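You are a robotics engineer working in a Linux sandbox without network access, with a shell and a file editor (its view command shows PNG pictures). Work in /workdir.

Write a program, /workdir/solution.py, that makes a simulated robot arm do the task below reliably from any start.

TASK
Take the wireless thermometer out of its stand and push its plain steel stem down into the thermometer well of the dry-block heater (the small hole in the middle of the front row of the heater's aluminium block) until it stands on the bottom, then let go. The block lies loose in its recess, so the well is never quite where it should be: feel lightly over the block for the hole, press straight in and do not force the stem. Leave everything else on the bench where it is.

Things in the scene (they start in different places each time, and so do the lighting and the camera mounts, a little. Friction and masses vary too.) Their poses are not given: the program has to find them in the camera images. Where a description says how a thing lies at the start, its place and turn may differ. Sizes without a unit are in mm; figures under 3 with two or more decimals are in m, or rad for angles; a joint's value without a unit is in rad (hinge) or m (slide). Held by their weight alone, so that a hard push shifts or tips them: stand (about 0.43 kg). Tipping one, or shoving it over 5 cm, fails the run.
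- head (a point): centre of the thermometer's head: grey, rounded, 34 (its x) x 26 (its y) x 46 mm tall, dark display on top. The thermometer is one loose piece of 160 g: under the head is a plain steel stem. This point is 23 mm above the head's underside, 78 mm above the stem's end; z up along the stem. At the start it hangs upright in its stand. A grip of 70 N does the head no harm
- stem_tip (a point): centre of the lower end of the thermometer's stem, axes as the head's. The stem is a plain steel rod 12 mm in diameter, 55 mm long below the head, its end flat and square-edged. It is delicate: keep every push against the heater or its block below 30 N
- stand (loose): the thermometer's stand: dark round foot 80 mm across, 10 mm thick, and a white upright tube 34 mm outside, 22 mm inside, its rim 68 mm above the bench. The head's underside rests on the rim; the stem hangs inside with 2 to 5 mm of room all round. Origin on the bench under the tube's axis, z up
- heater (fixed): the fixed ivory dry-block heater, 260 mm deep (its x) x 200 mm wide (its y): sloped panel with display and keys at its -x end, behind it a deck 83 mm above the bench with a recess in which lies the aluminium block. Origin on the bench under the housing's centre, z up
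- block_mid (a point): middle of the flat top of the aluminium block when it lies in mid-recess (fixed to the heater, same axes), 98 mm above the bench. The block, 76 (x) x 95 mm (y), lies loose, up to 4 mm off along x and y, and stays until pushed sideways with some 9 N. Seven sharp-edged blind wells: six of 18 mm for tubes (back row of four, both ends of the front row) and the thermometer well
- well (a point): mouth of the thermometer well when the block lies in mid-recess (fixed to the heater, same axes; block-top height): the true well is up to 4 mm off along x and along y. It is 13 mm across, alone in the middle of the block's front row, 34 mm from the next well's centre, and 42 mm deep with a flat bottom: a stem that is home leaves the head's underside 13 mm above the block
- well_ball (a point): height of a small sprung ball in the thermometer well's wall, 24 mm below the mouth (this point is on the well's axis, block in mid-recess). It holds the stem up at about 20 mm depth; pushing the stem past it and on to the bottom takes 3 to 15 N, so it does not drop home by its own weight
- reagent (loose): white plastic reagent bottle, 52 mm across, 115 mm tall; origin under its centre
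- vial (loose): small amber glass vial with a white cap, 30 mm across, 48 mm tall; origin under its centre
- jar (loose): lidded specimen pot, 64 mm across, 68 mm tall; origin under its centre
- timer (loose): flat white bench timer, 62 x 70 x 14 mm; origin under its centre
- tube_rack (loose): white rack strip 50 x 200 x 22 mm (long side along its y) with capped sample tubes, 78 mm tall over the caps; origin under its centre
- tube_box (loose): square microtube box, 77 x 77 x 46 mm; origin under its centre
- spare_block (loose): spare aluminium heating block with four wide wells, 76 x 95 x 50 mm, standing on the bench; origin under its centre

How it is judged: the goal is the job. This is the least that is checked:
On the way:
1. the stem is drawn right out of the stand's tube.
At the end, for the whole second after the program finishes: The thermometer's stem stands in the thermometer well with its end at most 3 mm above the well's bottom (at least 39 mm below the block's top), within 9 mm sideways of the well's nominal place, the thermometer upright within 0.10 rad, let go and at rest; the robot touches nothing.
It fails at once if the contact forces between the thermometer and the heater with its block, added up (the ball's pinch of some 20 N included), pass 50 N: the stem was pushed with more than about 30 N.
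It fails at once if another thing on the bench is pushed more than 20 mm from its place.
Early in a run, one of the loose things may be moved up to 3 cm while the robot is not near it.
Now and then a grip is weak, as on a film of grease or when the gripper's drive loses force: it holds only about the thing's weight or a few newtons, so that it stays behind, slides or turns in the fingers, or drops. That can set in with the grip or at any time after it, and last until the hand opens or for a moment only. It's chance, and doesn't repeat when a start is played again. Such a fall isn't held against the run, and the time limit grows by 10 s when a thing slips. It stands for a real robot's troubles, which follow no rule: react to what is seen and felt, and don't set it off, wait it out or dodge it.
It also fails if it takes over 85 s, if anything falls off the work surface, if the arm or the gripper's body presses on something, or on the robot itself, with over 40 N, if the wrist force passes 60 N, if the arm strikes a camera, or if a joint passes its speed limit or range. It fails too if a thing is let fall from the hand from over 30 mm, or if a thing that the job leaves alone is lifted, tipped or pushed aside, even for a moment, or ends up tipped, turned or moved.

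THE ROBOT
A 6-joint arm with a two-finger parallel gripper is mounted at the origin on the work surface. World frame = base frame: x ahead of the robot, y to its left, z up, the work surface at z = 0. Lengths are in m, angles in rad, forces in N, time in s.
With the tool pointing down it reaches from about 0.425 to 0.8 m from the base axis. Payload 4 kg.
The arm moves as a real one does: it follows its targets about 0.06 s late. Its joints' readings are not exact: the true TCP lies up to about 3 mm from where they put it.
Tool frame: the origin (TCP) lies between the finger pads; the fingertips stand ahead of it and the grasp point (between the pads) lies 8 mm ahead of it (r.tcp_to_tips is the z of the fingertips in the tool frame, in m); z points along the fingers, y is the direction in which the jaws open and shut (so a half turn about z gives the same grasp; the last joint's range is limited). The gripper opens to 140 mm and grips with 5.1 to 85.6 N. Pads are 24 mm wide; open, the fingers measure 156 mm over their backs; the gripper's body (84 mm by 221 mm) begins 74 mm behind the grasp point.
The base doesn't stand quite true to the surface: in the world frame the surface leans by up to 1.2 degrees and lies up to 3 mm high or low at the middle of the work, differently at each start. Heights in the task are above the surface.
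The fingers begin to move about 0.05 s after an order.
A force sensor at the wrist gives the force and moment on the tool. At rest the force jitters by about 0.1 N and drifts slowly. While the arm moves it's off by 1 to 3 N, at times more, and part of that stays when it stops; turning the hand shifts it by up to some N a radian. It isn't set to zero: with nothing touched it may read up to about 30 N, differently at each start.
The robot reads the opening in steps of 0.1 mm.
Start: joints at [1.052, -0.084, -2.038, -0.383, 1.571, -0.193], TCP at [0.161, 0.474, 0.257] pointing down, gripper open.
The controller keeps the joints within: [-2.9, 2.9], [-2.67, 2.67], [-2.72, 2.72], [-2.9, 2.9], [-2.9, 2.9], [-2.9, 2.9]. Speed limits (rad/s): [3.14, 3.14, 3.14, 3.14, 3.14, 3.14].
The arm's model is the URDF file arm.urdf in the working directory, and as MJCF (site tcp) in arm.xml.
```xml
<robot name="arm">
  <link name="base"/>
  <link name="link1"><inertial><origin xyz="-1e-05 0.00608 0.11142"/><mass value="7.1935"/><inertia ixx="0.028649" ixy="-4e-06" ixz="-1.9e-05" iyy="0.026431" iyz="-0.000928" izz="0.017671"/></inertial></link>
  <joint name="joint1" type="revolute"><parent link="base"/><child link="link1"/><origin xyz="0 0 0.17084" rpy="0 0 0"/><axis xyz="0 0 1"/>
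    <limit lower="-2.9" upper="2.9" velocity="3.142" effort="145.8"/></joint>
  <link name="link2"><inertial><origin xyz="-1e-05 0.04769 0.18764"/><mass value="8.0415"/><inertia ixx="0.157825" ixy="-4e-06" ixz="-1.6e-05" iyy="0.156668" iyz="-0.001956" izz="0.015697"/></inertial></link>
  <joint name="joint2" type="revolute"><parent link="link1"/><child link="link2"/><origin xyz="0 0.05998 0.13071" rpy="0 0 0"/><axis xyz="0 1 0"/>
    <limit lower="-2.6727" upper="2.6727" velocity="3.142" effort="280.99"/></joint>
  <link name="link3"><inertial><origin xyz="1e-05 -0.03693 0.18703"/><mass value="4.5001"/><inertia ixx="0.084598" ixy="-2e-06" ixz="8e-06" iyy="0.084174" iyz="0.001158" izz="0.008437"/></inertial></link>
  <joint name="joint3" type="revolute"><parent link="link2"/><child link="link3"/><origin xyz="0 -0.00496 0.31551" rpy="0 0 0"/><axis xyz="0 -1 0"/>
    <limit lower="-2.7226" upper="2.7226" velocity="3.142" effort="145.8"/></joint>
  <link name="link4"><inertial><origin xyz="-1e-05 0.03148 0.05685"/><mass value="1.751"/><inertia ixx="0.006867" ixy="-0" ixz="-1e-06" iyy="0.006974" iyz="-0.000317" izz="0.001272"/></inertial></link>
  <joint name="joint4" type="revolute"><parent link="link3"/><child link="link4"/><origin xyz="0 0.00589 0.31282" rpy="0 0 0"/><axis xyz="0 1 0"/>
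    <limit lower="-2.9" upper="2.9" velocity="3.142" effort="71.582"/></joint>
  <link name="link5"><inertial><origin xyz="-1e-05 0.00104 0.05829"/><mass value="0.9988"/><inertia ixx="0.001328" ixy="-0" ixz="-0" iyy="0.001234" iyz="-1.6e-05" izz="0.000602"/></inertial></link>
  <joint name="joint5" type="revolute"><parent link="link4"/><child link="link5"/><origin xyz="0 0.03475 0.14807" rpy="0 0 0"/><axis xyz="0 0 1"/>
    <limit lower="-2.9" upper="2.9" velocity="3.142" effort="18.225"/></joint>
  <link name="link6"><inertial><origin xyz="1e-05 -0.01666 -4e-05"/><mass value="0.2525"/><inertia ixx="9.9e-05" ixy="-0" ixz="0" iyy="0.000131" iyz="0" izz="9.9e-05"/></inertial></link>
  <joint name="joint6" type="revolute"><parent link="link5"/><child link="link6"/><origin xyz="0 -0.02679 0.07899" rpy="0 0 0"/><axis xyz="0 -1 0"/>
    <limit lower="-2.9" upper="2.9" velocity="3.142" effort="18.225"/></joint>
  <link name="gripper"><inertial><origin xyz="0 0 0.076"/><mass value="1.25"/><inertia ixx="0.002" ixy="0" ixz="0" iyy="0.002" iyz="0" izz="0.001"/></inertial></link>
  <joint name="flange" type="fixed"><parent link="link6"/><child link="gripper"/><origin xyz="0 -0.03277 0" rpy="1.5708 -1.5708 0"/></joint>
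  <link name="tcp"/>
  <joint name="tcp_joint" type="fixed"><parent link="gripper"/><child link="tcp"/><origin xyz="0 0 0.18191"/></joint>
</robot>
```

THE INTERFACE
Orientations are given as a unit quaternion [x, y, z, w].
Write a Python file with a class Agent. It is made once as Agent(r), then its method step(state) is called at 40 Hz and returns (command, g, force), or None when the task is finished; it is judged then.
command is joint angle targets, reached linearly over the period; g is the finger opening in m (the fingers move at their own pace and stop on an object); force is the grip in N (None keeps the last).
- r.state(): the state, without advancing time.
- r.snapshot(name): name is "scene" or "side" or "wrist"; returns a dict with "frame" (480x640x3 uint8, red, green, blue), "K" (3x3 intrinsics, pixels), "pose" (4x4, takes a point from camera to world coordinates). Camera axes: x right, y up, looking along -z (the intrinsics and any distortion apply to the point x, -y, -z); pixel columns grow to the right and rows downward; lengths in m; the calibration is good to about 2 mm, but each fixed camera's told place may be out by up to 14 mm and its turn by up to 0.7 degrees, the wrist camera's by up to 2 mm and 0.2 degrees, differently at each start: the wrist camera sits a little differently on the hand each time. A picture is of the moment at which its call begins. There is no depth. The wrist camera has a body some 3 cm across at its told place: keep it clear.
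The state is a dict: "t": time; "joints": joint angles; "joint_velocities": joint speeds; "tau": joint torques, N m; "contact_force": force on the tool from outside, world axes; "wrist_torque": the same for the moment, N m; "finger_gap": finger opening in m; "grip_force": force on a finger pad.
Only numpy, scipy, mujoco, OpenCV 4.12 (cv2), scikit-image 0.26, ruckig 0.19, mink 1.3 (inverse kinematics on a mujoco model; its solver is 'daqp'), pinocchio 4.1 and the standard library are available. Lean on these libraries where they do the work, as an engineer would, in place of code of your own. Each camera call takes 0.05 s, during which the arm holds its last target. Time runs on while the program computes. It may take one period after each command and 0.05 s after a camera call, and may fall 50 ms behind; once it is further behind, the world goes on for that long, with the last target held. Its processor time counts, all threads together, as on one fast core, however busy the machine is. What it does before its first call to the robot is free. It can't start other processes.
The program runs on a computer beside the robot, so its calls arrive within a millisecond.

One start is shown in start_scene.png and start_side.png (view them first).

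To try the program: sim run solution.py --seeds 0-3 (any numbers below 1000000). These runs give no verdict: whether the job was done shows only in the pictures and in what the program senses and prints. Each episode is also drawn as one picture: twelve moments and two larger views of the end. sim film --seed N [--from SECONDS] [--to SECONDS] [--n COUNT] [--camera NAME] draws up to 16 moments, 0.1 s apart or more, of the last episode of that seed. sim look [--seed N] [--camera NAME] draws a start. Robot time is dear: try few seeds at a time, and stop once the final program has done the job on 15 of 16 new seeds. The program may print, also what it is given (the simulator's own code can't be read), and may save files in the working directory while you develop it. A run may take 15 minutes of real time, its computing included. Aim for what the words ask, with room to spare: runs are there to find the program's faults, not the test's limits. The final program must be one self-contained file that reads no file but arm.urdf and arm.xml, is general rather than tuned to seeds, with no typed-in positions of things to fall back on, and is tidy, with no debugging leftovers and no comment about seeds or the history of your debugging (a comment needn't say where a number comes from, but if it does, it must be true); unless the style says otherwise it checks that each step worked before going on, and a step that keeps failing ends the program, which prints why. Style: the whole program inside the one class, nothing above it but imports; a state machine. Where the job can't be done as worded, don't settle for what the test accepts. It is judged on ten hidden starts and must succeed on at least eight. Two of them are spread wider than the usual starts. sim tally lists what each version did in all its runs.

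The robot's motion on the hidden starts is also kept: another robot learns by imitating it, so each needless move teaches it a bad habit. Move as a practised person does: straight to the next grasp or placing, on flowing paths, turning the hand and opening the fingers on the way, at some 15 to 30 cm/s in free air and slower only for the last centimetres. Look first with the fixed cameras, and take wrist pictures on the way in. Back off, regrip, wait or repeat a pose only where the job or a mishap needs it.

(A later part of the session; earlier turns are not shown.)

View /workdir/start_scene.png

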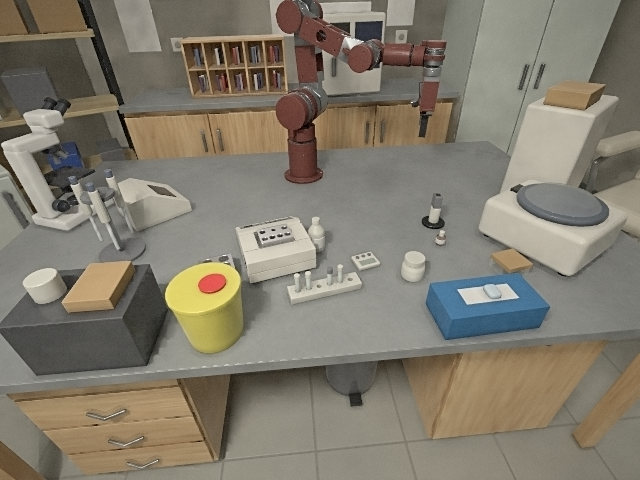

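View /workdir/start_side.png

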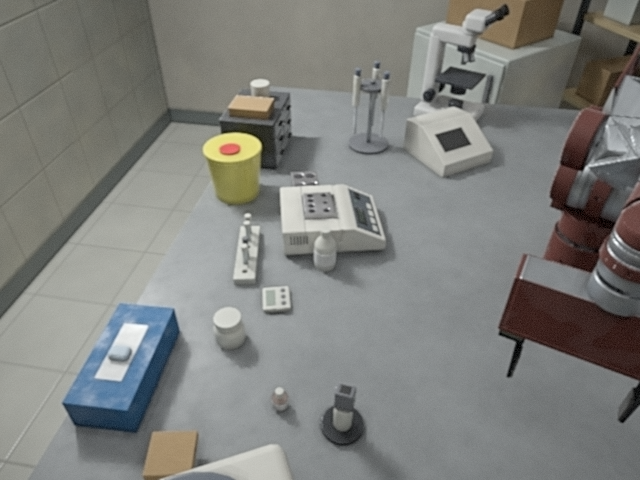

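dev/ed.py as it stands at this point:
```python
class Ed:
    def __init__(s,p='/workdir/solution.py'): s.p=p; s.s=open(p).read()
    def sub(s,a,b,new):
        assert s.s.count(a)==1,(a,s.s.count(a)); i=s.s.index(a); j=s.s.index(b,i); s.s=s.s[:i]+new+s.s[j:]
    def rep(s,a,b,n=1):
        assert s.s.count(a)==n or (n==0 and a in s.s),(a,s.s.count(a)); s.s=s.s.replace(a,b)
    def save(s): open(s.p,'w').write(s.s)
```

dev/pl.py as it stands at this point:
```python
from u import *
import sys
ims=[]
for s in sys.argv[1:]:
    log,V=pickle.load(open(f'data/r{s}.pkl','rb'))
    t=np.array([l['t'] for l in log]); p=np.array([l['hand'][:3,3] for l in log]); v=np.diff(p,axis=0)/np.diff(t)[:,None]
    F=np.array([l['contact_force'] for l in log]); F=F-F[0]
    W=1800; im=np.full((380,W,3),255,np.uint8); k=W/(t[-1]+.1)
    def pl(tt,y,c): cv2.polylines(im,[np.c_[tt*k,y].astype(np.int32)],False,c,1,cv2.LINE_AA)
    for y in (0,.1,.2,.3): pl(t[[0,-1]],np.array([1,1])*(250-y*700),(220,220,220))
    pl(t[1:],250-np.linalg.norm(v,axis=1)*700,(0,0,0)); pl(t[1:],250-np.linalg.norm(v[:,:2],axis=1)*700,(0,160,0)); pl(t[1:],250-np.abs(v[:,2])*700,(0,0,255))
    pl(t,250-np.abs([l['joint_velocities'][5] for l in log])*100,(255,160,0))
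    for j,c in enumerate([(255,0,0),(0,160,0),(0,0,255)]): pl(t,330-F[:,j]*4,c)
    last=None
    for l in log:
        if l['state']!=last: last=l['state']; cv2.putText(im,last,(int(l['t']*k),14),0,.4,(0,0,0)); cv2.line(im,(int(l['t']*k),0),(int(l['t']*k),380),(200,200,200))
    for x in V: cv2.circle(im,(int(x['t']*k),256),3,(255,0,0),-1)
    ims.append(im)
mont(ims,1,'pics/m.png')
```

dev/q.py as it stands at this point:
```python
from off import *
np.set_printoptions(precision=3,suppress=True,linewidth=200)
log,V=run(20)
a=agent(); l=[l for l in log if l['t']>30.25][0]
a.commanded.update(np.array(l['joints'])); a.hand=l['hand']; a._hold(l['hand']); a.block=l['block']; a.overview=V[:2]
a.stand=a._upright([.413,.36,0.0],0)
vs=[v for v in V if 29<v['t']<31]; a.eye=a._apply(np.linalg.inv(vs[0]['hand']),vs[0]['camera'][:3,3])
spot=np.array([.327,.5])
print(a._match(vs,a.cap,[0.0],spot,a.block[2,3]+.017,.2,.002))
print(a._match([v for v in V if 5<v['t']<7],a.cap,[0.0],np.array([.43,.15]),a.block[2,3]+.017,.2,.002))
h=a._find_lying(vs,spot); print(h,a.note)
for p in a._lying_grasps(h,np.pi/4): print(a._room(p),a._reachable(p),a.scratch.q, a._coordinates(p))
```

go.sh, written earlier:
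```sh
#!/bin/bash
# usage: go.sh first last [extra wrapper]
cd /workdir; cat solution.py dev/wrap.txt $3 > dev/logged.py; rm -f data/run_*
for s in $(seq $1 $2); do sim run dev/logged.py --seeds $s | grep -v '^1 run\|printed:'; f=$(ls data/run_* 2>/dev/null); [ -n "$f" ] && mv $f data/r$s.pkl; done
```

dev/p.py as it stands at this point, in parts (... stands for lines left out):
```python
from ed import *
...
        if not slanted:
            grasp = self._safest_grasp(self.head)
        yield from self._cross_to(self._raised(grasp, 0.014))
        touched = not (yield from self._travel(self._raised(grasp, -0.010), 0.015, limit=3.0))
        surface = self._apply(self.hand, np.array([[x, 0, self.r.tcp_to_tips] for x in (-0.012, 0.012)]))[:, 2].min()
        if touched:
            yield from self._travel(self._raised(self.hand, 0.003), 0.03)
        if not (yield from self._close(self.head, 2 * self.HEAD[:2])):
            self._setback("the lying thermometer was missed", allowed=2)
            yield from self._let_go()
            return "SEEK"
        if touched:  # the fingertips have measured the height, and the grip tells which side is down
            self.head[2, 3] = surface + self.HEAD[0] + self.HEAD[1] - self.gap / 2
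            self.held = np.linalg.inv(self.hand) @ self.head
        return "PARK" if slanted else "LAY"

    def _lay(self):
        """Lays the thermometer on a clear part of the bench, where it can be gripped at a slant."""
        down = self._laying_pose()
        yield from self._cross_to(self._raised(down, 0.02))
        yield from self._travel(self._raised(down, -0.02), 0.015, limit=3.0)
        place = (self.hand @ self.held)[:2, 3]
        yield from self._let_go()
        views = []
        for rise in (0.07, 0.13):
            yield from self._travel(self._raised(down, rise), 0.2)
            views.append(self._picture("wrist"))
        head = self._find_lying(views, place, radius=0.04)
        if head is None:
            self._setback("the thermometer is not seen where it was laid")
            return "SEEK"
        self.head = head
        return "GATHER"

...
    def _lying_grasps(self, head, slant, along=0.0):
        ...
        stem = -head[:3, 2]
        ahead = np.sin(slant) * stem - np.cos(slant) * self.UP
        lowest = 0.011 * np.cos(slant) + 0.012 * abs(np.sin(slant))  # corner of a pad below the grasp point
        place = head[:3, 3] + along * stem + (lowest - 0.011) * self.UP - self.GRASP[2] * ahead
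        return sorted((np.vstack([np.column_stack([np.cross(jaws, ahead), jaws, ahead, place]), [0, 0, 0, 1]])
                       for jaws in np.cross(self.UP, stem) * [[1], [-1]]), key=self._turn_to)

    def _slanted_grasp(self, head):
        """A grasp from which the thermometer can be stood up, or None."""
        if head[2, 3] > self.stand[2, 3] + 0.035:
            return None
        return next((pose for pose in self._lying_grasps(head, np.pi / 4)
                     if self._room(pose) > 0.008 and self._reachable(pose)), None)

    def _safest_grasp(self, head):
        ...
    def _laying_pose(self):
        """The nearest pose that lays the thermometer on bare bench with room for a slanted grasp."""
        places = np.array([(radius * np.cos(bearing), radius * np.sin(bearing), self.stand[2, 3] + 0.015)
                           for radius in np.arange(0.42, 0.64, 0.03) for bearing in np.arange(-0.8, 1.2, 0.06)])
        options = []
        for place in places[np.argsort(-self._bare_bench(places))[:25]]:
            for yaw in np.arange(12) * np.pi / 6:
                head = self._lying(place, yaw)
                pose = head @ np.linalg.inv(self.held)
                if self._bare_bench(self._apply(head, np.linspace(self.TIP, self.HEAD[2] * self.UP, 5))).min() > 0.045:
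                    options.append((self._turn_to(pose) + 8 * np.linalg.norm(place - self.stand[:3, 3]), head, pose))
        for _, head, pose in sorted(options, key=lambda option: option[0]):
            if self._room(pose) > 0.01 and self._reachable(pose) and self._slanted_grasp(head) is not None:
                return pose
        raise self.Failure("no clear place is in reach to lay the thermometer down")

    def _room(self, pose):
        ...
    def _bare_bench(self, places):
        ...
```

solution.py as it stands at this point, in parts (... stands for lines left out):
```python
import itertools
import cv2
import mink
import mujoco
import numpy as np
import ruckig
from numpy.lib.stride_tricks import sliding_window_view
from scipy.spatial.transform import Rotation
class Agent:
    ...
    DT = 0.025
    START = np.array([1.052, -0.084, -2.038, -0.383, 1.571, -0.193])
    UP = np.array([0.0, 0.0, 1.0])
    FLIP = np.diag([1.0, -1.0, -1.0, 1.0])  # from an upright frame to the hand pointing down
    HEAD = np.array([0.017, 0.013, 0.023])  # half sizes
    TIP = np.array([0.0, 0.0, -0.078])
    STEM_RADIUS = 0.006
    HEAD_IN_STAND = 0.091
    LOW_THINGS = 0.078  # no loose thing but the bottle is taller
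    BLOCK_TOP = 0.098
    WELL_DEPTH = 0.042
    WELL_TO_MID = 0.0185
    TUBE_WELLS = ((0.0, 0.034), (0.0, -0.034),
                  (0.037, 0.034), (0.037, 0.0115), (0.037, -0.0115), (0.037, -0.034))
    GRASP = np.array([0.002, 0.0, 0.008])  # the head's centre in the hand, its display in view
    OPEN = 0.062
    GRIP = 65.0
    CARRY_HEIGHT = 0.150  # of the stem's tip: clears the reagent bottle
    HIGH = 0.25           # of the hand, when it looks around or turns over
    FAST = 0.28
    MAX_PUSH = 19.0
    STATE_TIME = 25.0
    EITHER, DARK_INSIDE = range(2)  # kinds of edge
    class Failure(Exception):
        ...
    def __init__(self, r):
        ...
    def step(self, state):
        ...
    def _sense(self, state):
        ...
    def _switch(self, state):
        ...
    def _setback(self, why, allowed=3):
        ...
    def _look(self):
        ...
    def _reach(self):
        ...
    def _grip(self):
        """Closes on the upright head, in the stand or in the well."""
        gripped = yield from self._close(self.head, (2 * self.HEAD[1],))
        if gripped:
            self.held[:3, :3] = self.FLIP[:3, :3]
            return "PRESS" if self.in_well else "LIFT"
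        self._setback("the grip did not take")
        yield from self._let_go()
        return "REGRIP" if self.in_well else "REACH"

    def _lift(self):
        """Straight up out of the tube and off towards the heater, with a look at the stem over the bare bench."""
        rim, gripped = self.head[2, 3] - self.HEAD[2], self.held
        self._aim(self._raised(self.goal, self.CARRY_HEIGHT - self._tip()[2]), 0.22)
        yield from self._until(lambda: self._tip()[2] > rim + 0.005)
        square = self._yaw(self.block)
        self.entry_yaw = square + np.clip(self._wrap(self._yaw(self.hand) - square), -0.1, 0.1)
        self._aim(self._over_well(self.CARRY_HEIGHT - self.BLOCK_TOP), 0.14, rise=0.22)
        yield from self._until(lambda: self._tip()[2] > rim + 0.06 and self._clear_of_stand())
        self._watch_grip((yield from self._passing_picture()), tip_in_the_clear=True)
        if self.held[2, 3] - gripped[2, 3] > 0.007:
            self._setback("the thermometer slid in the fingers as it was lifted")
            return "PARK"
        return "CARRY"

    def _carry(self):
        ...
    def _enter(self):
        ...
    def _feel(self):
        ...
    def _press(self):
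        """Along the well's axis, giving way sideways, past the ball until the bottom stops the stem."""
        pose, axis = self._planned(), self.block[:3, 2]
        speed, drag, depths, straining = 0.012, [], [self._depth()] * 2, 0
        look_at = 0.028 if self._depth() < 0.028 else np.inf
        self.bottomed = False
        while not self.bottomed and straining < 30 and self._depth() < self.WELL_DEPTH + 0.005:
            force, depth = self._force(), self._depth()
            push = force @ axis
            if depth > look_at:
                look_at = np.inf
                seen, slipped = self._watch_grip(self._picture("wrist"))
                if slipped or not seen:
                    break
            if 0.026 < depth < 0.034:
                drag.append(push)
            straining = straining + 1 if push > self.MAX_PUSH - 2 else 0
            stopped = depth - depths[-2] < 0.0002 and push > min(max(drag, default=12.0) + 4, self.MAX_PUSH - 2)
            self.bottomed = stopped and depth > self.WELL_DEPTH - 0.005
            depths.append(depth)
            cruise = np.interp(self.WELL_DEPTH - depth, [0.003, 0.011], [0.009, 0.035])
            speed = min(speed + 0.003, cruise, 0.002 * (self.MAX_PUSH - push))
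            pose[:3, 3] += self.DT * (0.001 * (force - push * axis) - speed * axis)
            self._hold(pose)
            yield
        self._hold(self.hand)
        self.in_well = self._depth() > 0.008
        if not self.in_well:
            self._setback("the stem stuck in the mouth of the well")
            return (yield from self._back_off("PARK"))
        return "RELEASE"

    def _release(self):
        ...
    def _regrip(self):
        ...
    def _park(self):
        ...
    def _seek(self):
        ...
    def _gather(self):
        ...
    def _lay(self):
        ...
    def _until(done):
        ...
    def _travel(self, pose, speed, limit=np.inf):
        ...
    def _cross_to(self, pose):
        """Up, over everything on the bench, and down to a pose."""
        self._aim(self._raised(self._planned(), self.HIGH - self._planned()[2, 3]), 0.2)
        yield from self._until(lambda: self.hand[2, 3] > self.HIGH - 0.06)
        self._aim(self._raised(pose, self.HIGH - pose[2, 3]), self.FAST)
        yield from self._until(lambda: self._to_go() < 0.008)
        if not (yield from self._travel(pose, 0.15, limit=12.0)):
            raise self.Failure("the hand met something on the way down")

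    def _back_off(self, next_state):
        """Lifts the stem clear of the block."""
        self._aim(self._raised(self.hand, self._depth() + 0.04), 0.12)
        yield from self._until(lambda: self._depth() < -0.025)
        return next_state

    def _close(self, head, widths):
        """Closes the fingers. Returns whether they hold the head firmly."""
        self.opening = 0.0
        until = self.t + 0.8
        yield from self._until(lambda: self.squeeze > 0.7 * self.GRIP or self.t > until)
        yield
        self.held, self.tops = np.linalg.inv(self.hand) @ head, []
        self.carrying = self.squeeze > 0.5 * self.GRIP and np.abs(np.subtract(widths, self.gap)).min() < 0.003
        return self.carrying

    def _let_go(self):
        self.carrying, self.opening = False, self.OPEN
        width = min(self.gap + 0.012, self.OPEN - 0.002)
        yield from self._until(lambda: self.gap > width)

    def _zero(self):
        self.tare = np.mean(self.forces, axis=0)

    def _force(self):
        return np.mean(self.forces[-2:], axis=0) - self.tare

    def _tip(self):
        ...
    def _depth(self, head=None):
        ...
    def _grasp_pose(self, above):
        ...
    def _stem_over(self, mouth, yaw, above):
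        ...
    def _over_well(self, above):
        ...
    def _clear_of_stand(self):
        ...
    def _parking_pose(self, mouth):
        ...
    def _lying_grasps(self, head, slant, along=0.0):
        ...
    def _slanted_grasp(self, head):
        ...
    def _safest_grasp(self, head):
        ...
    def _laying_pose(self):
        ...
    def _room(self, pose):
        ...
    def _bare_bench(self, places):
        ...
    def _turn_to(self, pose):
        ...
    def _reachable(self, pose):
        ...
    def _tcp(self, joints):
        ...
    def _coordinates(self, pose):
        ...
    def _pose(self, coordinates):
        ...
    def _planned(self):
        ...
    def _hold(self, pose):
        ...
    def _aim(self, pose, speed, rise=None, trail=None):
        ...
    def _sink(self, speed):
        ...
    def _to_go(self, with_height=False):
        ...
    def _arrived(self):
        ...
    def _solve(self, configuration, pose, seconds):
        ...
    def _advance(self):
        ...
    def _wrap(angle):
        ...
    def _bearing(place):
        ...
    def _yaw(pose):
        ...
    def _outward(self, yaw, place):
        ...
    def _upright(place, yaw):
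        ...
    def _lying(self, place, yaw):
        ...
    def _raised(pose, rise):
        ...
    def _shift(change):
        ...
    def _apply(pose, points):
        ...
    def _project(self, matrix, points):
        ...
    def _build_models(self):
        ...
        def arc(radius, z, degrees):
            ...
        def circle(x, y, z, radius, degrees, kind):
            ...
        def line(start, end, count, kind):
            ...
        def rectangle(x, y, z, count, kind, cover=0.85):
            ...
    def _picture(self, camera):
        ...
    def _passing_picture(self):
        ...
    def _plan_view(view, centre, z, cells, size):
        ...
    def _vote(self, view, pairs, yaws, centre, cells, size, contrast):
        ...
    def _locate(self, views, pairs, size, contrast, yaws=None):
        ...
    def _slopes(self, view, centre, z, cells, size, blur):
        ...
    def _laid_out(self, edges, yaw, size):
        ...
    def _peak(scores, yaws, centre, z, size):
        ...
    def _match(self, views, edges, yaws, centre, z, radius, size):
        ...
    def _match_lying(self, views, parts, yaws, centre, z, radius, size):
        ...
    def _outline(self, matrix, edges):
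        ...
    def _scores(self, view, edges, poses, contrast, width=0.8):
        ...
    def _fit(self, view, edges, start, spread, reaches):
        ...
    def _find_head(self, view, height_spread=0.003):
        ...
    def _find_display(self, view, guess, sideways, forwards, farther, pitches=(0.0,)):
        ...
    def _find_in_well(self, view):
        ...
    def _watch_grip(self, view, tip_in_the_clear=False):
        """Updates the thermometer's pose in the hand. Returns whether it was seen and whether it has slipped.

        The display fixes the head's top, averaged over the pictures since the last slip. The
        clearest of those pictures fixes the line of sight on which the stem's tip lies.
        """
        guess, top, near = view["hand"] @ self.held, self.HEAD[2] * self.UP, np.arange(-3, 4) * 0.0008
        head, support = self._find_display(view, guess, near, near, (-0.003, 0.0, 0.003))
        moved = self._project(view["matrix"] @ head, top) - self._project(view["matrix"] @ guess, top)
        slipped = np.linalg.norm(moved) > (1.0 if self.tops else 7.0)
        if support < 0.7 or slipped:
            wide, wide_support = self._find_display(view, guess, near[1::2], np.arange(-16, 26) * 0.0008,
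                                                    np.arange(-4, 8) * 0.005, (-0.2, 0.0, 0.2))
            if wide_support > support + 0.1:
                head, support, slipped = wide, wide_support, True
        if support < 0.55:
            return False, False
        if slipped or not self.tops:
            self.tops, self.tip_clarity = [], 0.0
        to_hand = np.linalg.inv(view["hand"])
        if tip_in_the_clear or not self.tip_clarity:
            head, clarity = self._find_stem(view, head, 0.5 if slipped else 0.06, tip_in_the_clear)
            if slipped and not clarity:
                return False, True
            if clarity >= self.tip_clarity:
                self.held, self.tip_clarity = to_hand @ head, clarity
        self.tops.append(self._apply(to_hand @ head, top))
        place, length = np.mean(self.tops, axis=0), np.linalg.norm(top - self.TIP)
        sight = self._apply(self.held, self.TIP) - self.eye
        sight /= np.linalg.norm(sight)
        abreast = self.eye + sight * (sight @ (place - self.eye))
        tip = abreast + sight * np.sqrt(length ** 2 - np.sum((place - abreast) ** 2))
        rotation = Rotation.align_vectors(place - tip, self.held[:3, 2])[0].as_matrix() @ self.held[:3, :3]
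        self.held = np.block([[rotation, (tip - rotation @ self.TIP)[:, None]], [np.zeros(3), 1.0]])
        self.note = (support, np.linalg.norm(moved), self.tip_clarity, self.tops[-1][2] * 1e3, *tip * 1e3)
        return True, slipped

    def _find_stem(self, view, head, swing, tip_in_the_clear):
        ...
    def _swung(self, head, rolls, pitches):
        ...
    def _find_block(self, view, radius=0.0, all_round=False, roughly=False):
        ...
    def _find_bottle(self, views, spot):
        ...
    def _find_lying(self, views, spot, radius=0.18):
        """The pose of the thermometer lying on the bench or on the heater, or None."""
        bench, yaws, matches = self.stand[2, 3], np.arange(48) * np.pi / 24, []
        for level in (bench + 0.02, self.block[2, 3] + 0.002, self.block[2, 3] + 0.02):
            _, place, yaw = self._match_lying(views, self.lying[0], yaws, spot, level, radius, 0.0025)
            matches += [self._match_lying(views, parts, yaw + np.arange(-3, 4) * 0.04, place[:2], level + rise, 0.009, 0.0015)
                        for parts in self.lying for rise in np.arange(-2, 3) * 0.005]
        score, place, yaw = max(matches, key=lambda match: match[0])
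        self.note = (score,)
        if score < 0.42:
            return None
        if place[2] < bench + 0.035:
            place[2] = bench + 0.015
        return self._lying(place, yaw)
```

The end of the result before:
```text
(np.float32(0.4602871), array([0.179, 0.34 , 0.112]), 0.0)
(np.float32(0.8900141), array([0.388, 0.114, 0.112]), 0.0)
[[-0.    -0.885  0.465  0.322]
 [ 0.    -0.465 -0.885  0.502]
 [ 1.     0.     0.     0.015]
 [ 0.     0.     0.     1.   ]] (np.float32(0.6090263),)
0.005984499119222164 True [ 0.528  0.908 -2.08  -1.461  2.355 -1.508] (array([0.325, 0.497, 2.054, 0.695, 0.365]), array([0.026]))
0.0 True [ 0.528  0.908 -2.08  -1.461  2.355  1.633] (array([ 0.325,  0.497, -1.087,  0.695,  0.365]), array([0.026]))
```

```bash
cd /workdir && cat > dev/p.py <<'E'
from ed import Ed
e=Ed()
e.rep('''        self._aim(self._raised(self.goal, self.CARRY_HEIGHT - self._tip()[2]), 0.22)
        yield from self._until(lambda: self._tip()[2] > rim + 0.005)
''','''        if not (yield from self._lift_off(self.CARRY_HEIGHT - self._tip()[2], lambda: self._tip()[2] > rim + 0.005)):
            return "GRIP"
''')
e.rep('''            force, depth = self._force(), self._depth()
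            push = force @ axis
            if depth > look_at:
''','''            force, depth = self._force(), self._depth()
            push = force @ axis
            if depth > 0.017 and self._weak():
                break
            if depth > look_at:
''')
e.sub('''        if not (yield from self._close(self.head, 2 * self.HEAD[:2])):''','''    def _lay(self):''','''        while (yield from self._close(2 * self.HEAD[:2])):
            if touched:  # the fingertips have measured the height, and the grip tells which side is down
                self.head[2, 3] = surface + self.HEAD[0] + self.HEAD[1] - self.gap / 2
                self.held = np.linalg.inv(self.hand) @ self.head
            if (yield from self._lift_off(0.04, lambda: self._to_go(with_height=True) < 0.012)):
                return "PARK" if slanted else "LAY"
        self._setback("the lying thermometer was missed", allowed=2)
        yield from self._let_go()
        return "SEEK"

''')
e.rep('''        gripped = yield from self._close(self.head, (2 * self.HEAD[1],))
        if gripped:
''','''        if (yield from self._close([2 * self.HEAD[1]])):
''')
e.rep('"the grip did not take"','"the fingers did not close on the head"')
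e.sub('''    def _close(self, head, widths):''','''    def _let_go(self):''','''    def _close(self, widths):
        """Closes the fingers. Returns whether they stopped on one of the head's widths."""
        self.opening = 0.0
        until = self.t + 0.6
        yield from self._until(lambda: not self._weak() or self.t > until)
        yield
        self.held, self.tops = np.linalg.inv(self.hand) @ self.head, []
        self.carrying = np.abs(np.subtract(widths, self.gap)).min() < 0.003
        return self.carrying

    def _lift_off(self, rise, clear):
        """Starts straight up. If the grip goes weak on the way, sets the thermometer back and returns False."""
        start = self.goal
        self._aim(self._raised(start, rise), 0.22)
        yield from self._until(lambda: clear() or self._weak())
        if not self._weak():
            return True
        self._setback("the grip went weak at the lift")
        risen = self._planned()[2, 3] - start[2, 3] + 0.2 * self.height.current_velocity[0]
        yield from self._travel(self._raised(start, min(risen, 0.025)), 0.15)
        yield from self._travel(start, 0.03, limit=5.0)  # slowly, for it may have slid down in the fingers
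        yield from self._let_go()
        yield from self._travel(start, 0.08)
        return False

''')
e.rep('''    def _zero(self):''','''    def _weak(self):
        return self.squeeze < 0.5 * self.GRIP

    def _zero(self):''')
e.rep('''    def _slanted_grasp(self, head):''','''    def _slanted_grasp(self, head, room=0.004):''')
e.rep('''if self._room(pose) > 0.008 and self._reachable(pose)), None)''','''if self._room(pose) > room and self._reachable(pose)), None)''')
e.rep('''self._slanted_grasp(head) is not None:''','''self._slanted_grasp(head, 0.01) is not None:''')
e.rep('''        yield from self._until(lambda: self._to_go() < 0.008)
        if not (yield from self._travel(pose, 0.15, limit=12.0)):''','''        yield from self._until(lambda: self._to_go() < 0.015)
        if not (yield from self._travel(pose, 0.2, limit=12.0)):''')
e.rep('''        self.note = (support, np.linalg.norm(moved), self.tip_clarity, self.tops[-1][2] * 1e3, *tip * 1e3)
''','')
e.rep('''        self.note = (score,)
''','')
e.save()
w=Ed('/workdir/dev/wrap.txt')
w.rep("o=super()._watch_grip(*a,**k); s.show(","o=super()._watch_grip(*a,**k); s.note=(s.tip_clarity,s.tops[-1][2]*1e3 if s.tops else 0,*s._apply(s.held,s.TIP)*1e3); s.show(")
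w.rep("-T[:3,2]),s.note,","-T[:3,2]),")
w.rep("st['t']<70","st['t']<90")
w.save()
E
python dev/p.py && dev/go.sh 23 26 && python dev/pl.py 23 24 25 26
```

```text
seed 23: ran (11.6 s, 0.12 s of it while the program computed)
  peaks (forces smoothed over 0.04 s; joint_speed as a share of its limit): {'wrist_N': 13.38, 'joint_speed': 0.22}
    0.00 LOOK  gap 140.5 sq 0
    0.25 REACH  gap 140.5 sq 0
     2.00 head [521.74 289.85  90.51] axis [-0.01  0.  ] yaw -2.1 sup 0.65 0 40ms
     2.25 head [521.9  289.58  91.38] axis [ 0. -0.] yaw -3.0 sup 0.68 0 63ms
    2.85 GRIP  gap 61.9 sq 0
    3.15 LIFT  gap 25.8 sq 65
     4.33 held 10 [2.84 0.32 6.67] axis [ 0.16 -0.5 ] yaw 0.1 sup 1.00 [  0.96 -16.33   2.62   1.    84.67] 11ms
    4.33 CARRY  gap 25.8 sq 65
     6.05 held 10 [2.8  0.32 6.76] axis [ 0.15 -0.5 ] yaw 0.1 sup 1.00 [  0.96 -16.16   2.59   0.99  84.75] 11ms
     6.05 block [ 533.86 -198.36  101.91] axis [-0.07  0.1 ] yaw -13.0 sup 1.00 0 56ms
    6.05 ENTER [-1.94  9.72 47.36] gap 25.8 sq 65
     6.53 held 10 [2.82 0.32 6.7 ] axis [ 0.16 -0.49] yaw 0.1 sup 1.00 [  0.96 -16.41   2.61   1.    84.7 ] 3ms
     6.53 block [ 533.88 -198.32  102.33] axis [-0.76  0.72] yaw -12.9 sup 0.96 0 7ms
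     7.00 held 10 [2.84 0.32 6.66] axis [ 0.16 -0.49] yaw 0.1 sup 1.00 [  0.96 -16.45   2.62   1.    84.66] 3ms
     7.00 block [ 533.82 -198.31  102.09] axis [-1.16  0.75] yaw -12.9 sup 0.97 0 3ms
    8.03 PRESS [-0.05 -0.14 -5.03] gap 25.8 sq 65
     8.85 held 10 [2.85 0.33 6.64] axis [ 0.16 -0.49] yaw 0.1 sup 1.00 [  0.96 -16.46   2.63   1.    84.63] 4ms
    9.45 RELEASE [  0.92  -0.22 -39.7 ] gap 25.8 sq 65
     10.25 inwell [ 533.63 -198.    138.25] axis [-0. -0.] yaw -9.9 sup 1.00 41.81954355926023 8ms
    Done at 10.2 s: the thermometer stands on the bottom of the well.
seed 23 drawn, picture: /workdir/pics/film_42_23.png
seed 24: ran (11.75 s)
  peaks (forces smoothed over 0.04 s; joint_speed as a share of its limit): {'wrist_N': 10.46, 'joint_speed': 0.25}
    0.00 LOOK  gap 140.5 sq 0
    0.12 REACH  gap 140.5 sq 0
     2.17 head [526.79 148.56  91.12] axis [-0.  0.] yaw -0.9 sup 0.40 0 44ms
     2.65 head [527.39 148.14  92.74] axis [-0.01 -0.01] yaw -0.9 sup 0.58 0 11ms
    3.23 GRIP  gap 61.9 sq 0
    3.52 LIFT  gap 25.8 sq 65
     4.78 held 10 [ 1.9  -1.41  8.54] axis [-0.35  0.  ] yaw -0.4 sup 1.00 [  0.1  -14.46   2.39  -1.42  86.54] 11ms
    4.78 CARRY  gap 25.8 sq 65
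     5.95 held 10 [ 1.86 -1.54  8.66] axis [-0.39  0.34] yaw -0.3 sup 1.00 [  0.99 -14.22   2.39  -2.01  86.66] 12ms
     5.95 block [ 613.74 -185.36   92.69] axis [-0.08 -0.1 ] yaw 0.8 sup 0.94 0 67ms
    5.95 ENTER [ 4.16 15.37 54.79] gap 25.8 sq 65
     6.65 held 10 [ 1.87 -1.56  8.64] axis [-0.39  0.33] yaw -0.3 sup 1.00 [  0.99 -14.4    2.39  -2.01  86.64] 8ms
     6.65 block [ 613.51 -185.38   92.95] axis [-0.8  -0.81] yaw 0.7 sup 0.98 0 16ms
     6.95 held 10 [ 1.88 -1.57  8.62] axis [-0.38  0.32] yaw -0.3 sup 1.00 [  0.99 -14.44   2.4   -2.01  86.61] 7ms
     6.95 block [ 613.56 -185.38   93.02] axis [-1.17 -0.88] yaw 0.7 sup 0.97 0 8ms
    8.07 PRESS [-0.14 -0.09 -5.24] gap 25.8 sq 65
     8.88 held 10 [ 1.84 -1.59  8.7 ] axis [-0.39  0.31] yaw -0.3 sup 1.00 [  0.99 -13.97   2.38  -2.01  86.7 ] 7ms
    9.60 RELEASE [  0.7   -0.22 -40.95] gap 25.8 sq 65
     10.40 inwell [ 613.74 -186.63  131.04] axis [-0.01 -0.  ] yaw -0.6 sup 1.00 39.953580692300804 12ms
    Done at 10.4 s: the thermometer stands on the bottom of the well.
seed 24 drawn, picture: /workdir/pics/film_43_24.png
seed 25: ran (12.32 s, 0.12 s of it while the program computed)
  peaks (forces smoothed over 0.04 s; joint_speed as a share of its limit): {'wrist_N': 11.05, 'joint_speed': 0.2}
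    0.00 LOOK  gap 140.5 sq 0
    0.25 REACH  gap 140.5 sq 0
     2.38 head [628.91 257.03  89.58] axis [-0.01  0.  ] yaw -2.3 sup 0.62 0 40ms
     2.75 head [629.1  256.57  89.68] axis [0.02 0.  ] yaw -2.1 sup 0.70 0 19ms
    3.30 GRIP  gap 61.9 sq 0
    3.60 LIFT  gap 25.8 sq 65
     4.75 held 10 [ 1.8  -1.35  7.79] axis [ 1.27 -0.07] yaw 0.3 sup 1.00 [  0.98 -15.2    0.07  -1.25  85.77] 11ms
    4.75 CARRY  gap 25.8 sq 65
     6.70 held 10 [ 1.78 -1.33  7.83] axis [ 1.26 -0.06] yaw 0.3 sup 1.00 [  0.98 -15.13   0.06  -1.25  85.81] 12ms
     6.70 block [ 537.25 -292.86   99.06] axis [0.02 0.03] yaw -4.1 sup 0.99 0 59ms
    6.70 ENTER [ 2.91 22.87 50.73] gap 25.8 sq 65
     7.15 held 10 [ 1.86 -1.31  7.62] axis [ 1.28 -0.05] yaw 0.3 sup 1.00 [  0.98 -15.77   0.12  -1.24  85.61] 7ms
     7.15 block [ 536.89 -292.82   99.03] axis [-0.16  0.05] yaw -4.1 sup 0.99 0 12ms
     7.47 held 10 [ 1.9  -1.29  7.54] axis [ 1.29 -0.04] yaw 0.3 sup 1.00 [  0.98 -15.69   0.14  -1.23  85.53] 8ms
     7.47 block [ 536.84 -292.76   99.14] axis [0.38 0.04] yaw -4.1 sup 0.98 0 12ms
    8.72 PRESS [-0.03  0.2  -5.32] gap 25.8 sq 65
     9.53 held 10 [ 1.92 -1.28  7.47] axis [ 1.29 -0.04] yaw 0.3 sup 1.00 [  0.98 -15.8    0.16  -1.23  85.45] 4ms
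    10.18 RELEASE [  0.77  -0.39 -40.21] gap 25.8 sq 65
     10.97 inwell [ 539.01 -293.14  138.31] axis [0. 0.] yaw -2.2 sup 1.00 38.81601919787167 11ms
    Done at 11.0 s: the thermometer stands on the bottom of the well.
seed 25 drawn, picture: /workdir/pics/film_44_25.png
seed 26: ran (11.17 s)
  peaks (forces smoothed over 0.04 s; joint_speed as a share of its limit): {'wrist_N': 13.52, 'joint_speed': 0.26}
    0.00 LOOK  gap 140.5 sq 0
    0.12 REACH  gap 140.5 sq 0
     1.62 head None [np.float64(0.17)]
     1.82 head [440.67 294.9   78.67] axis [-0.03  0.01] yaw -13.1 sup 0.52 0 24ms
    2.60 GRIP  gap 61.9 sq 0
    2.90 LIFT  gap 25.8 sq 65
     4.17 held 10 [ 3.86 -0.39 -1.64] axis [ 0.56 -0.15] yaw 0.3 sup 1.00 [  1.   -24.64   3.11  -0.19  76.36] 11ms
    4.17 CARRY  gap 25.8 sq 65
     5.47 held 10 [ 3.81 -0.41 -1.51] axis [ 0.54 -0.15] yaw 0.3 sup 1.00 [  1.   -24.37   3.07  -0.2   76.49] 8ms
     5.47 block [ 487.63 -107.06   98.  ] axis [0. 0.] yaw 9.2 sup 0.47 0 47ms
    5.47 ENTER [ 0.13 35.32 51.66] gap 25.8 sq 65
     6.08 held 10 [ 3.92 -0.38 -1.76] axis [ 0.57 -0.14] yaw 0.3 sup 1.00 [  1.   -25.26   3.14  -0.19  76.24] 3ms
     6.08 block [ 484.55 -104.54   95.28] axis [-0.6  0.3] yaw 7.5 sup 0.94 0 12ms
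     6.70 held 10 [ 3.99 -0.36 -1.91] axis [ 0.6  -0.14] yaw 0.3 sup 1.00 [  1.   -25.38   3.18  -0.18  76.08] 3ms
     6.70 block [ 484.34 -104.49   95.12] axis [-1.16  0.22] yaw 7.5 sup 0.92 0 3ms
    7.70 PRESS [-0.12 -0.1  -5.07] gap 25.8 sq 65
     8.50 held 10 [ 4.05 -0.35 -2.04] axis [ 0.61 -0.13] yaw 0.3 sup 1.00 [  1.   -25.57   3.22  -0.17  75.95] 3ms
    9.03 RELEASE [  0.56  -0.47 -39.28] gap 25.8 sq 65
     9.82 inwell [ 486.14 -104.63  135.03] axis [-0.  0.] yaw -5.8 sup 0.83 38.12219244713002 12ms
    Done at 9.8 s: the thermometer stands on the bottom of the well.
seed 26 drawn, picture: /workdir/pics/film_45_26.png
```

```bash
cd /workdir && cp pics/m.png pics/m2.png; cat dev/ov.py; python dev/ov.py 26 2 4
```

View /workdir/pics/m2.png

View /workdir/pics/m.png

```text
from u import *
import sys
def pr(M,p): h=p@M[:3,:3].T+M[:3,3]; return h[...,:2]/h[...,2:]
def overlay(v,k=2.6,half=92):
    c=np.mean([pr(v['matrix']@f[2],f[0][:,:3]).mean(0) for f in v['fits']],0) if v['fits'] else np.array([320,240])
    x0,y0=np.clip(c-half,0,[640-2*half,480-2*half]).astype(int)
    im=cv2.resize(v['grey'][y0:y0+2*half,x0:x0+2*half],None,fx=k,fy=k,interpolation=cv2.INTER_CUBIC); im=np.dstack([im]*3).astype(np.uint8)
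    for e,s,T,sup in v['fits']:
        for u in pr(v['matrix']@T,e[:,:3]): cv2.circle(im,tuple(np.rint((u-[x0,y0]+.5)*k-.5).astype(int).tolist()),1,(255,0,0),-1)
    cv2.putText(im,'%.1f %s rows %d'%(v['t'],v['state'],v['rows']),(3,14),0,.5,(255,255,0))
    return im
if __name__=='__main__':
    log,views=pickle.load(open(f'data/r{sys.argv[1]}.pkl','rb'))
    a,b=(int(x) for x in sys.argv[2:4]) if len(sys.argv)>2 else (0,12)
    mont([overlay(v) for v in [v for v in views if v['name']=='wrist'][a:b]],4,'pics/m.png')
```

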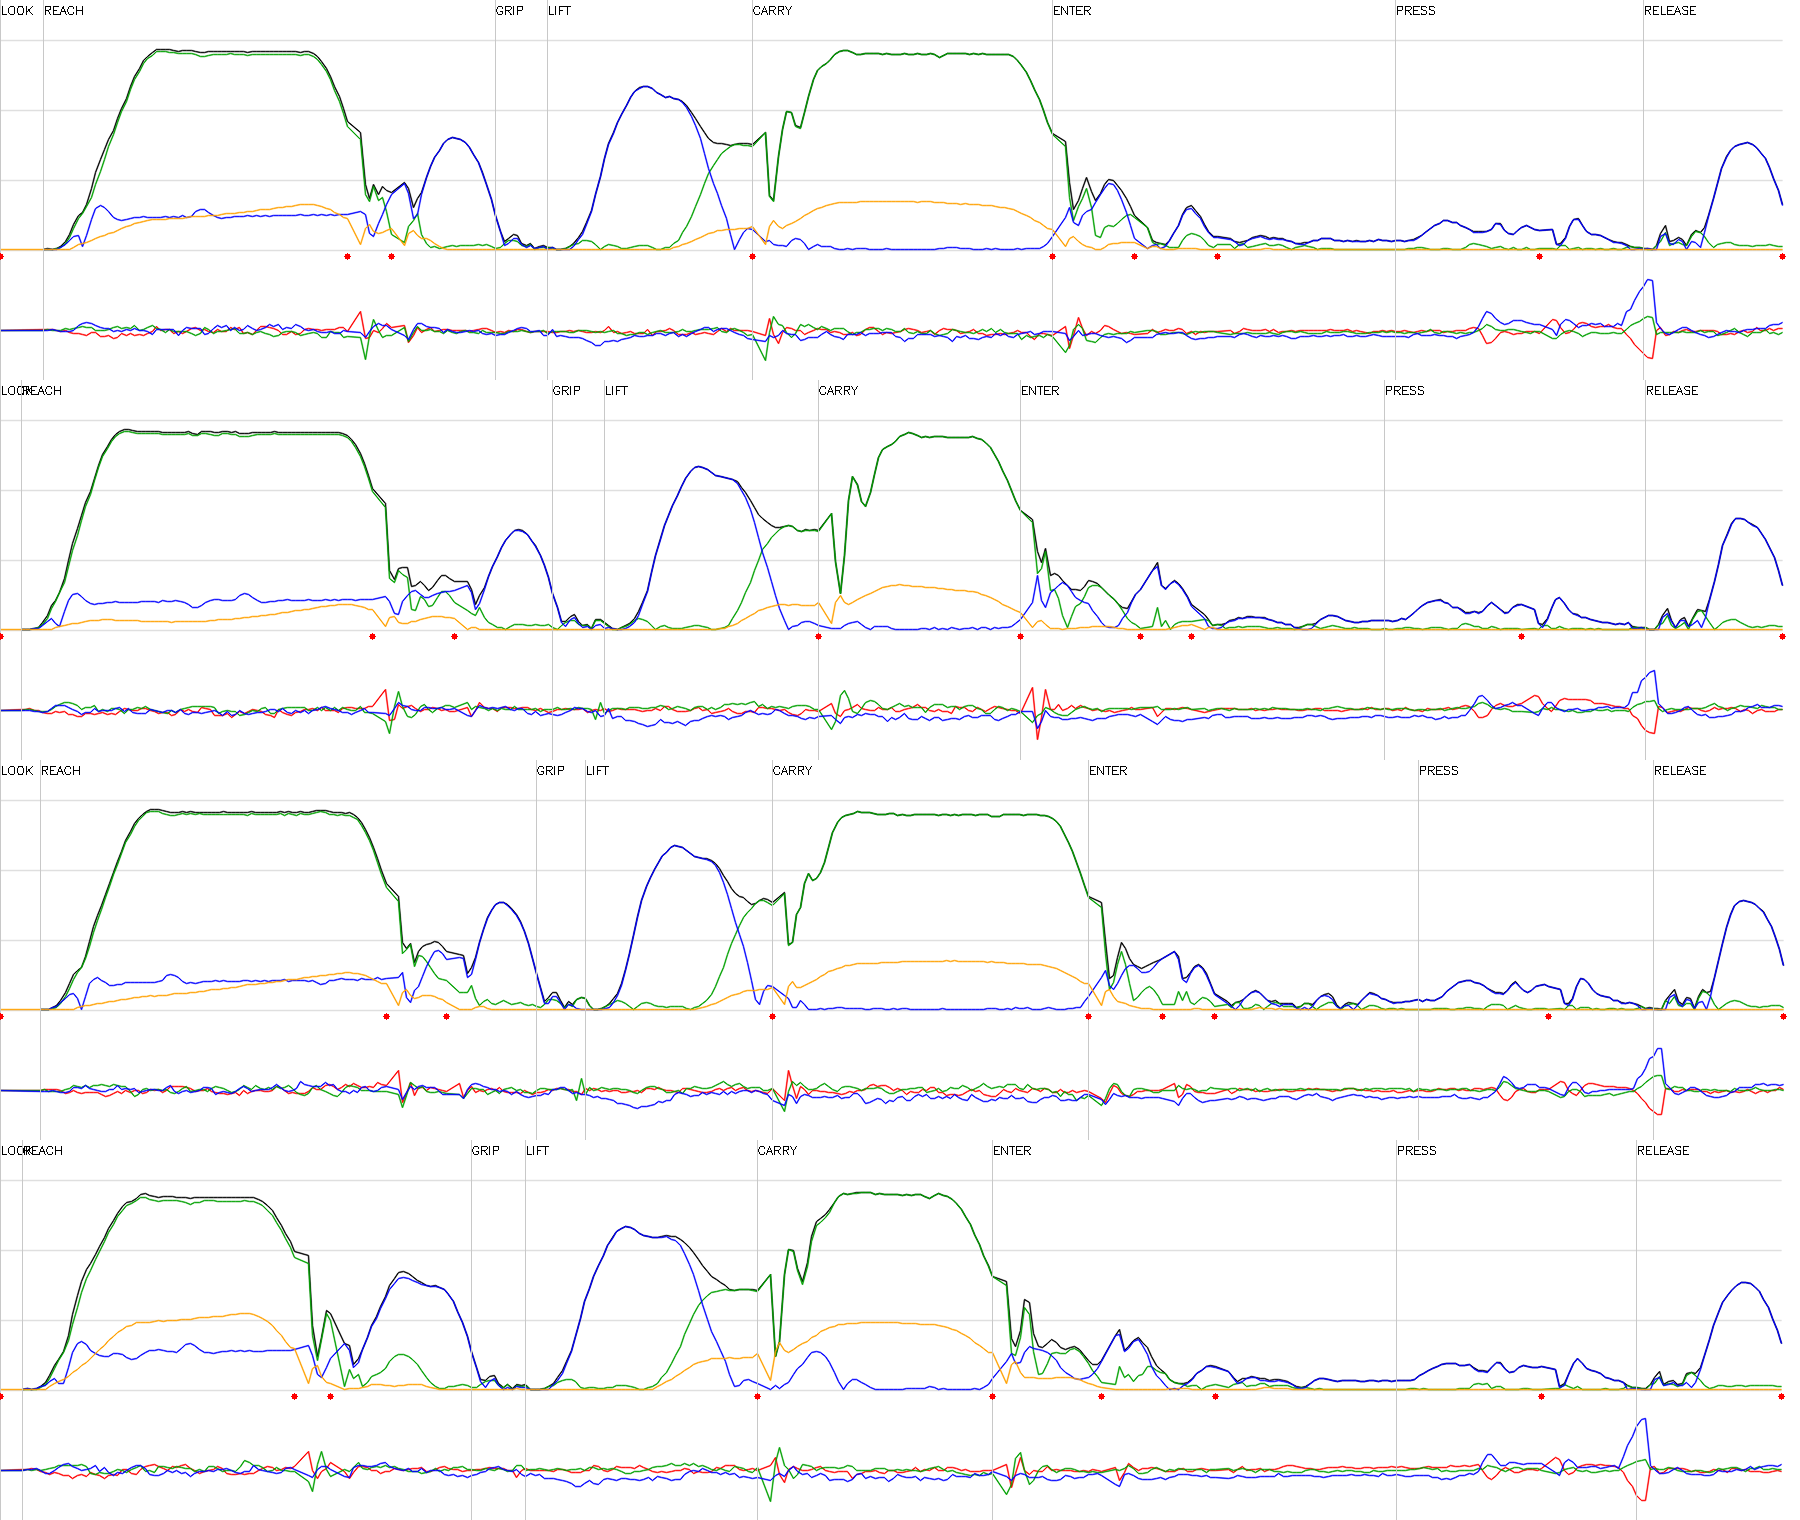

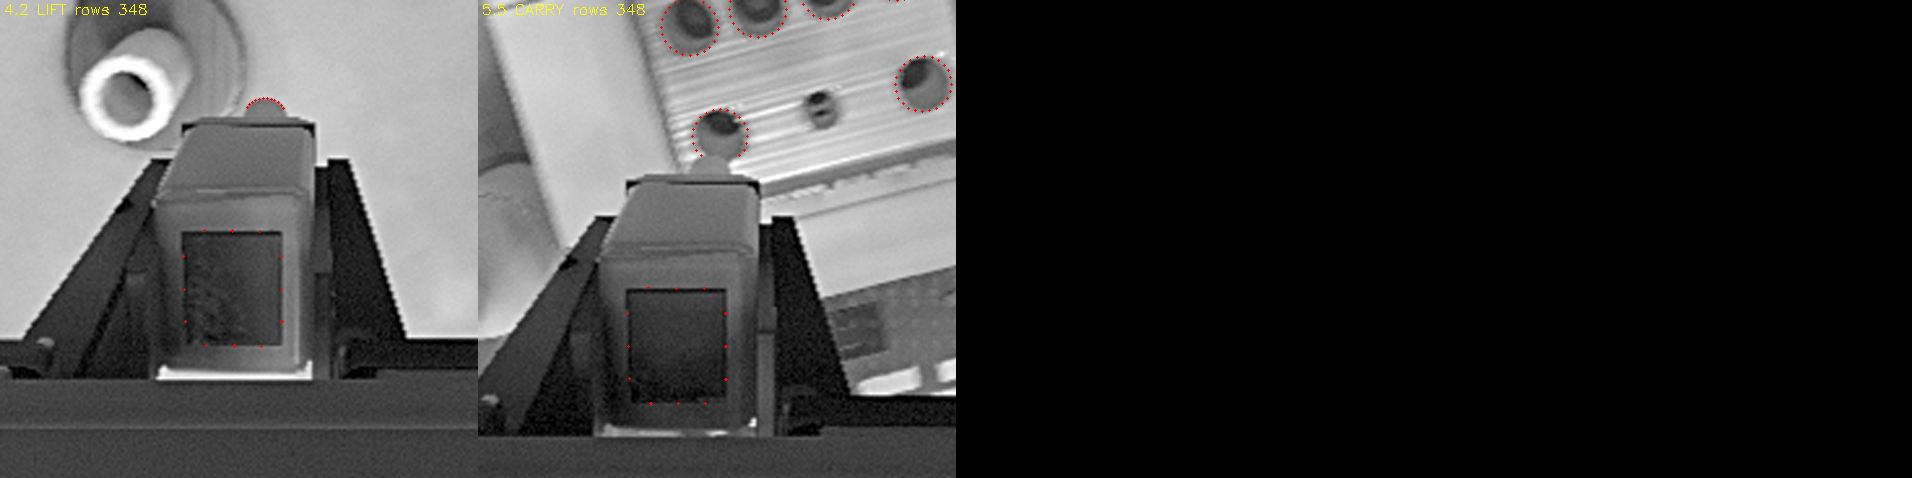

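```bash
cd /workdir && cat > dev/q.py <<'E'
from ov import *
ims=[]
for s in (26,20,23,24):
    log,views=pickle.load(open(f'data/r{s}.pkl','rb'))
    for v in [v for v in views if v['name']=='wrist'][:2]:
        ims.append(overlay(v,3.4,70)); print(s,v['hand'][:3,3].round(3),[(round(f[3],2),(f[1][:3,3]*1e3).round(1),(f[2][:3,3]*1e3).round(1)) for f in v['fits']])
mont(ims,4,'pics/m.png')
E
python dev/q.py
```

View /workdir/pics/m.png

```text
26 [0.427 0.32  0.183] [(np.float64(0.17), array([444.8, 294.2,  91. ]), array([444. , 293.8,  87.8]))]
26 [0.445 0.305 0.174] [(np.float64(0.83), array([443.8, 294.2,  91. ]), array([440.7, 294.9,  78.7])), (np.float64(0.52), array([444.8, 293.2,  -2.3]), array([441.9, 295.3,  -2.2]))]
20 [0.403 0.369 0.184] [(np.float64(0.92), array([417. , 359.3,  91. ]), array([416.4, 359.6,  87.9])), (np.float64(0.55), array([418. , 360.3,   6.9]), array([415.9, 359.4,   3.4]))]
20 [0.416 0.361 0.155] [(np.float64(1.0), array([416.4, 358.6,  87.9]), array([414.9, 359.4,  83.4])), (np.float64(0.47), array([420.4, 359.6,   2.4]), array([416.1, 359.6,  -2. ]))]
23 [0.497 0.298 0.179] [(np.float64(1.0), array([521.8, 289. ,  91. ]), array([521.7, 289.8,  90.5])), (np.float64(0.65), array([522.8, 290. ,   9.5]), array([522.4, 289.3,   5.2]))]
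23 [0.517 0.29  0.167] [(np.float64(1.0), array([521.7, 288.8,  90.5]), array([521.9, 289.6,  91.4])), (np.float64(0.68), array([521.7, 289.8,  10.4]), array([522.2, 289.5,   6.2]))]
24 [0.511 0.15  0.177] [(np.float64(1.0), array([526.3, 149.1,  91. ]), array([526.8, 148.6,  91.1])), (np.float64(0.4), array([526.3, 149.1,  10.1]), array([526.7, 150.2,   7.6]))]
24 [0.526 0.147 0.155] [(np.float64(1.0), array([526.8, 148.6,  91.1]), array([527.4, 148.1,  92.7])), (np.float64(0.58), array([528.8, 148.6,  11.7]), array([526.9, 150.4,   6.2]))]
```

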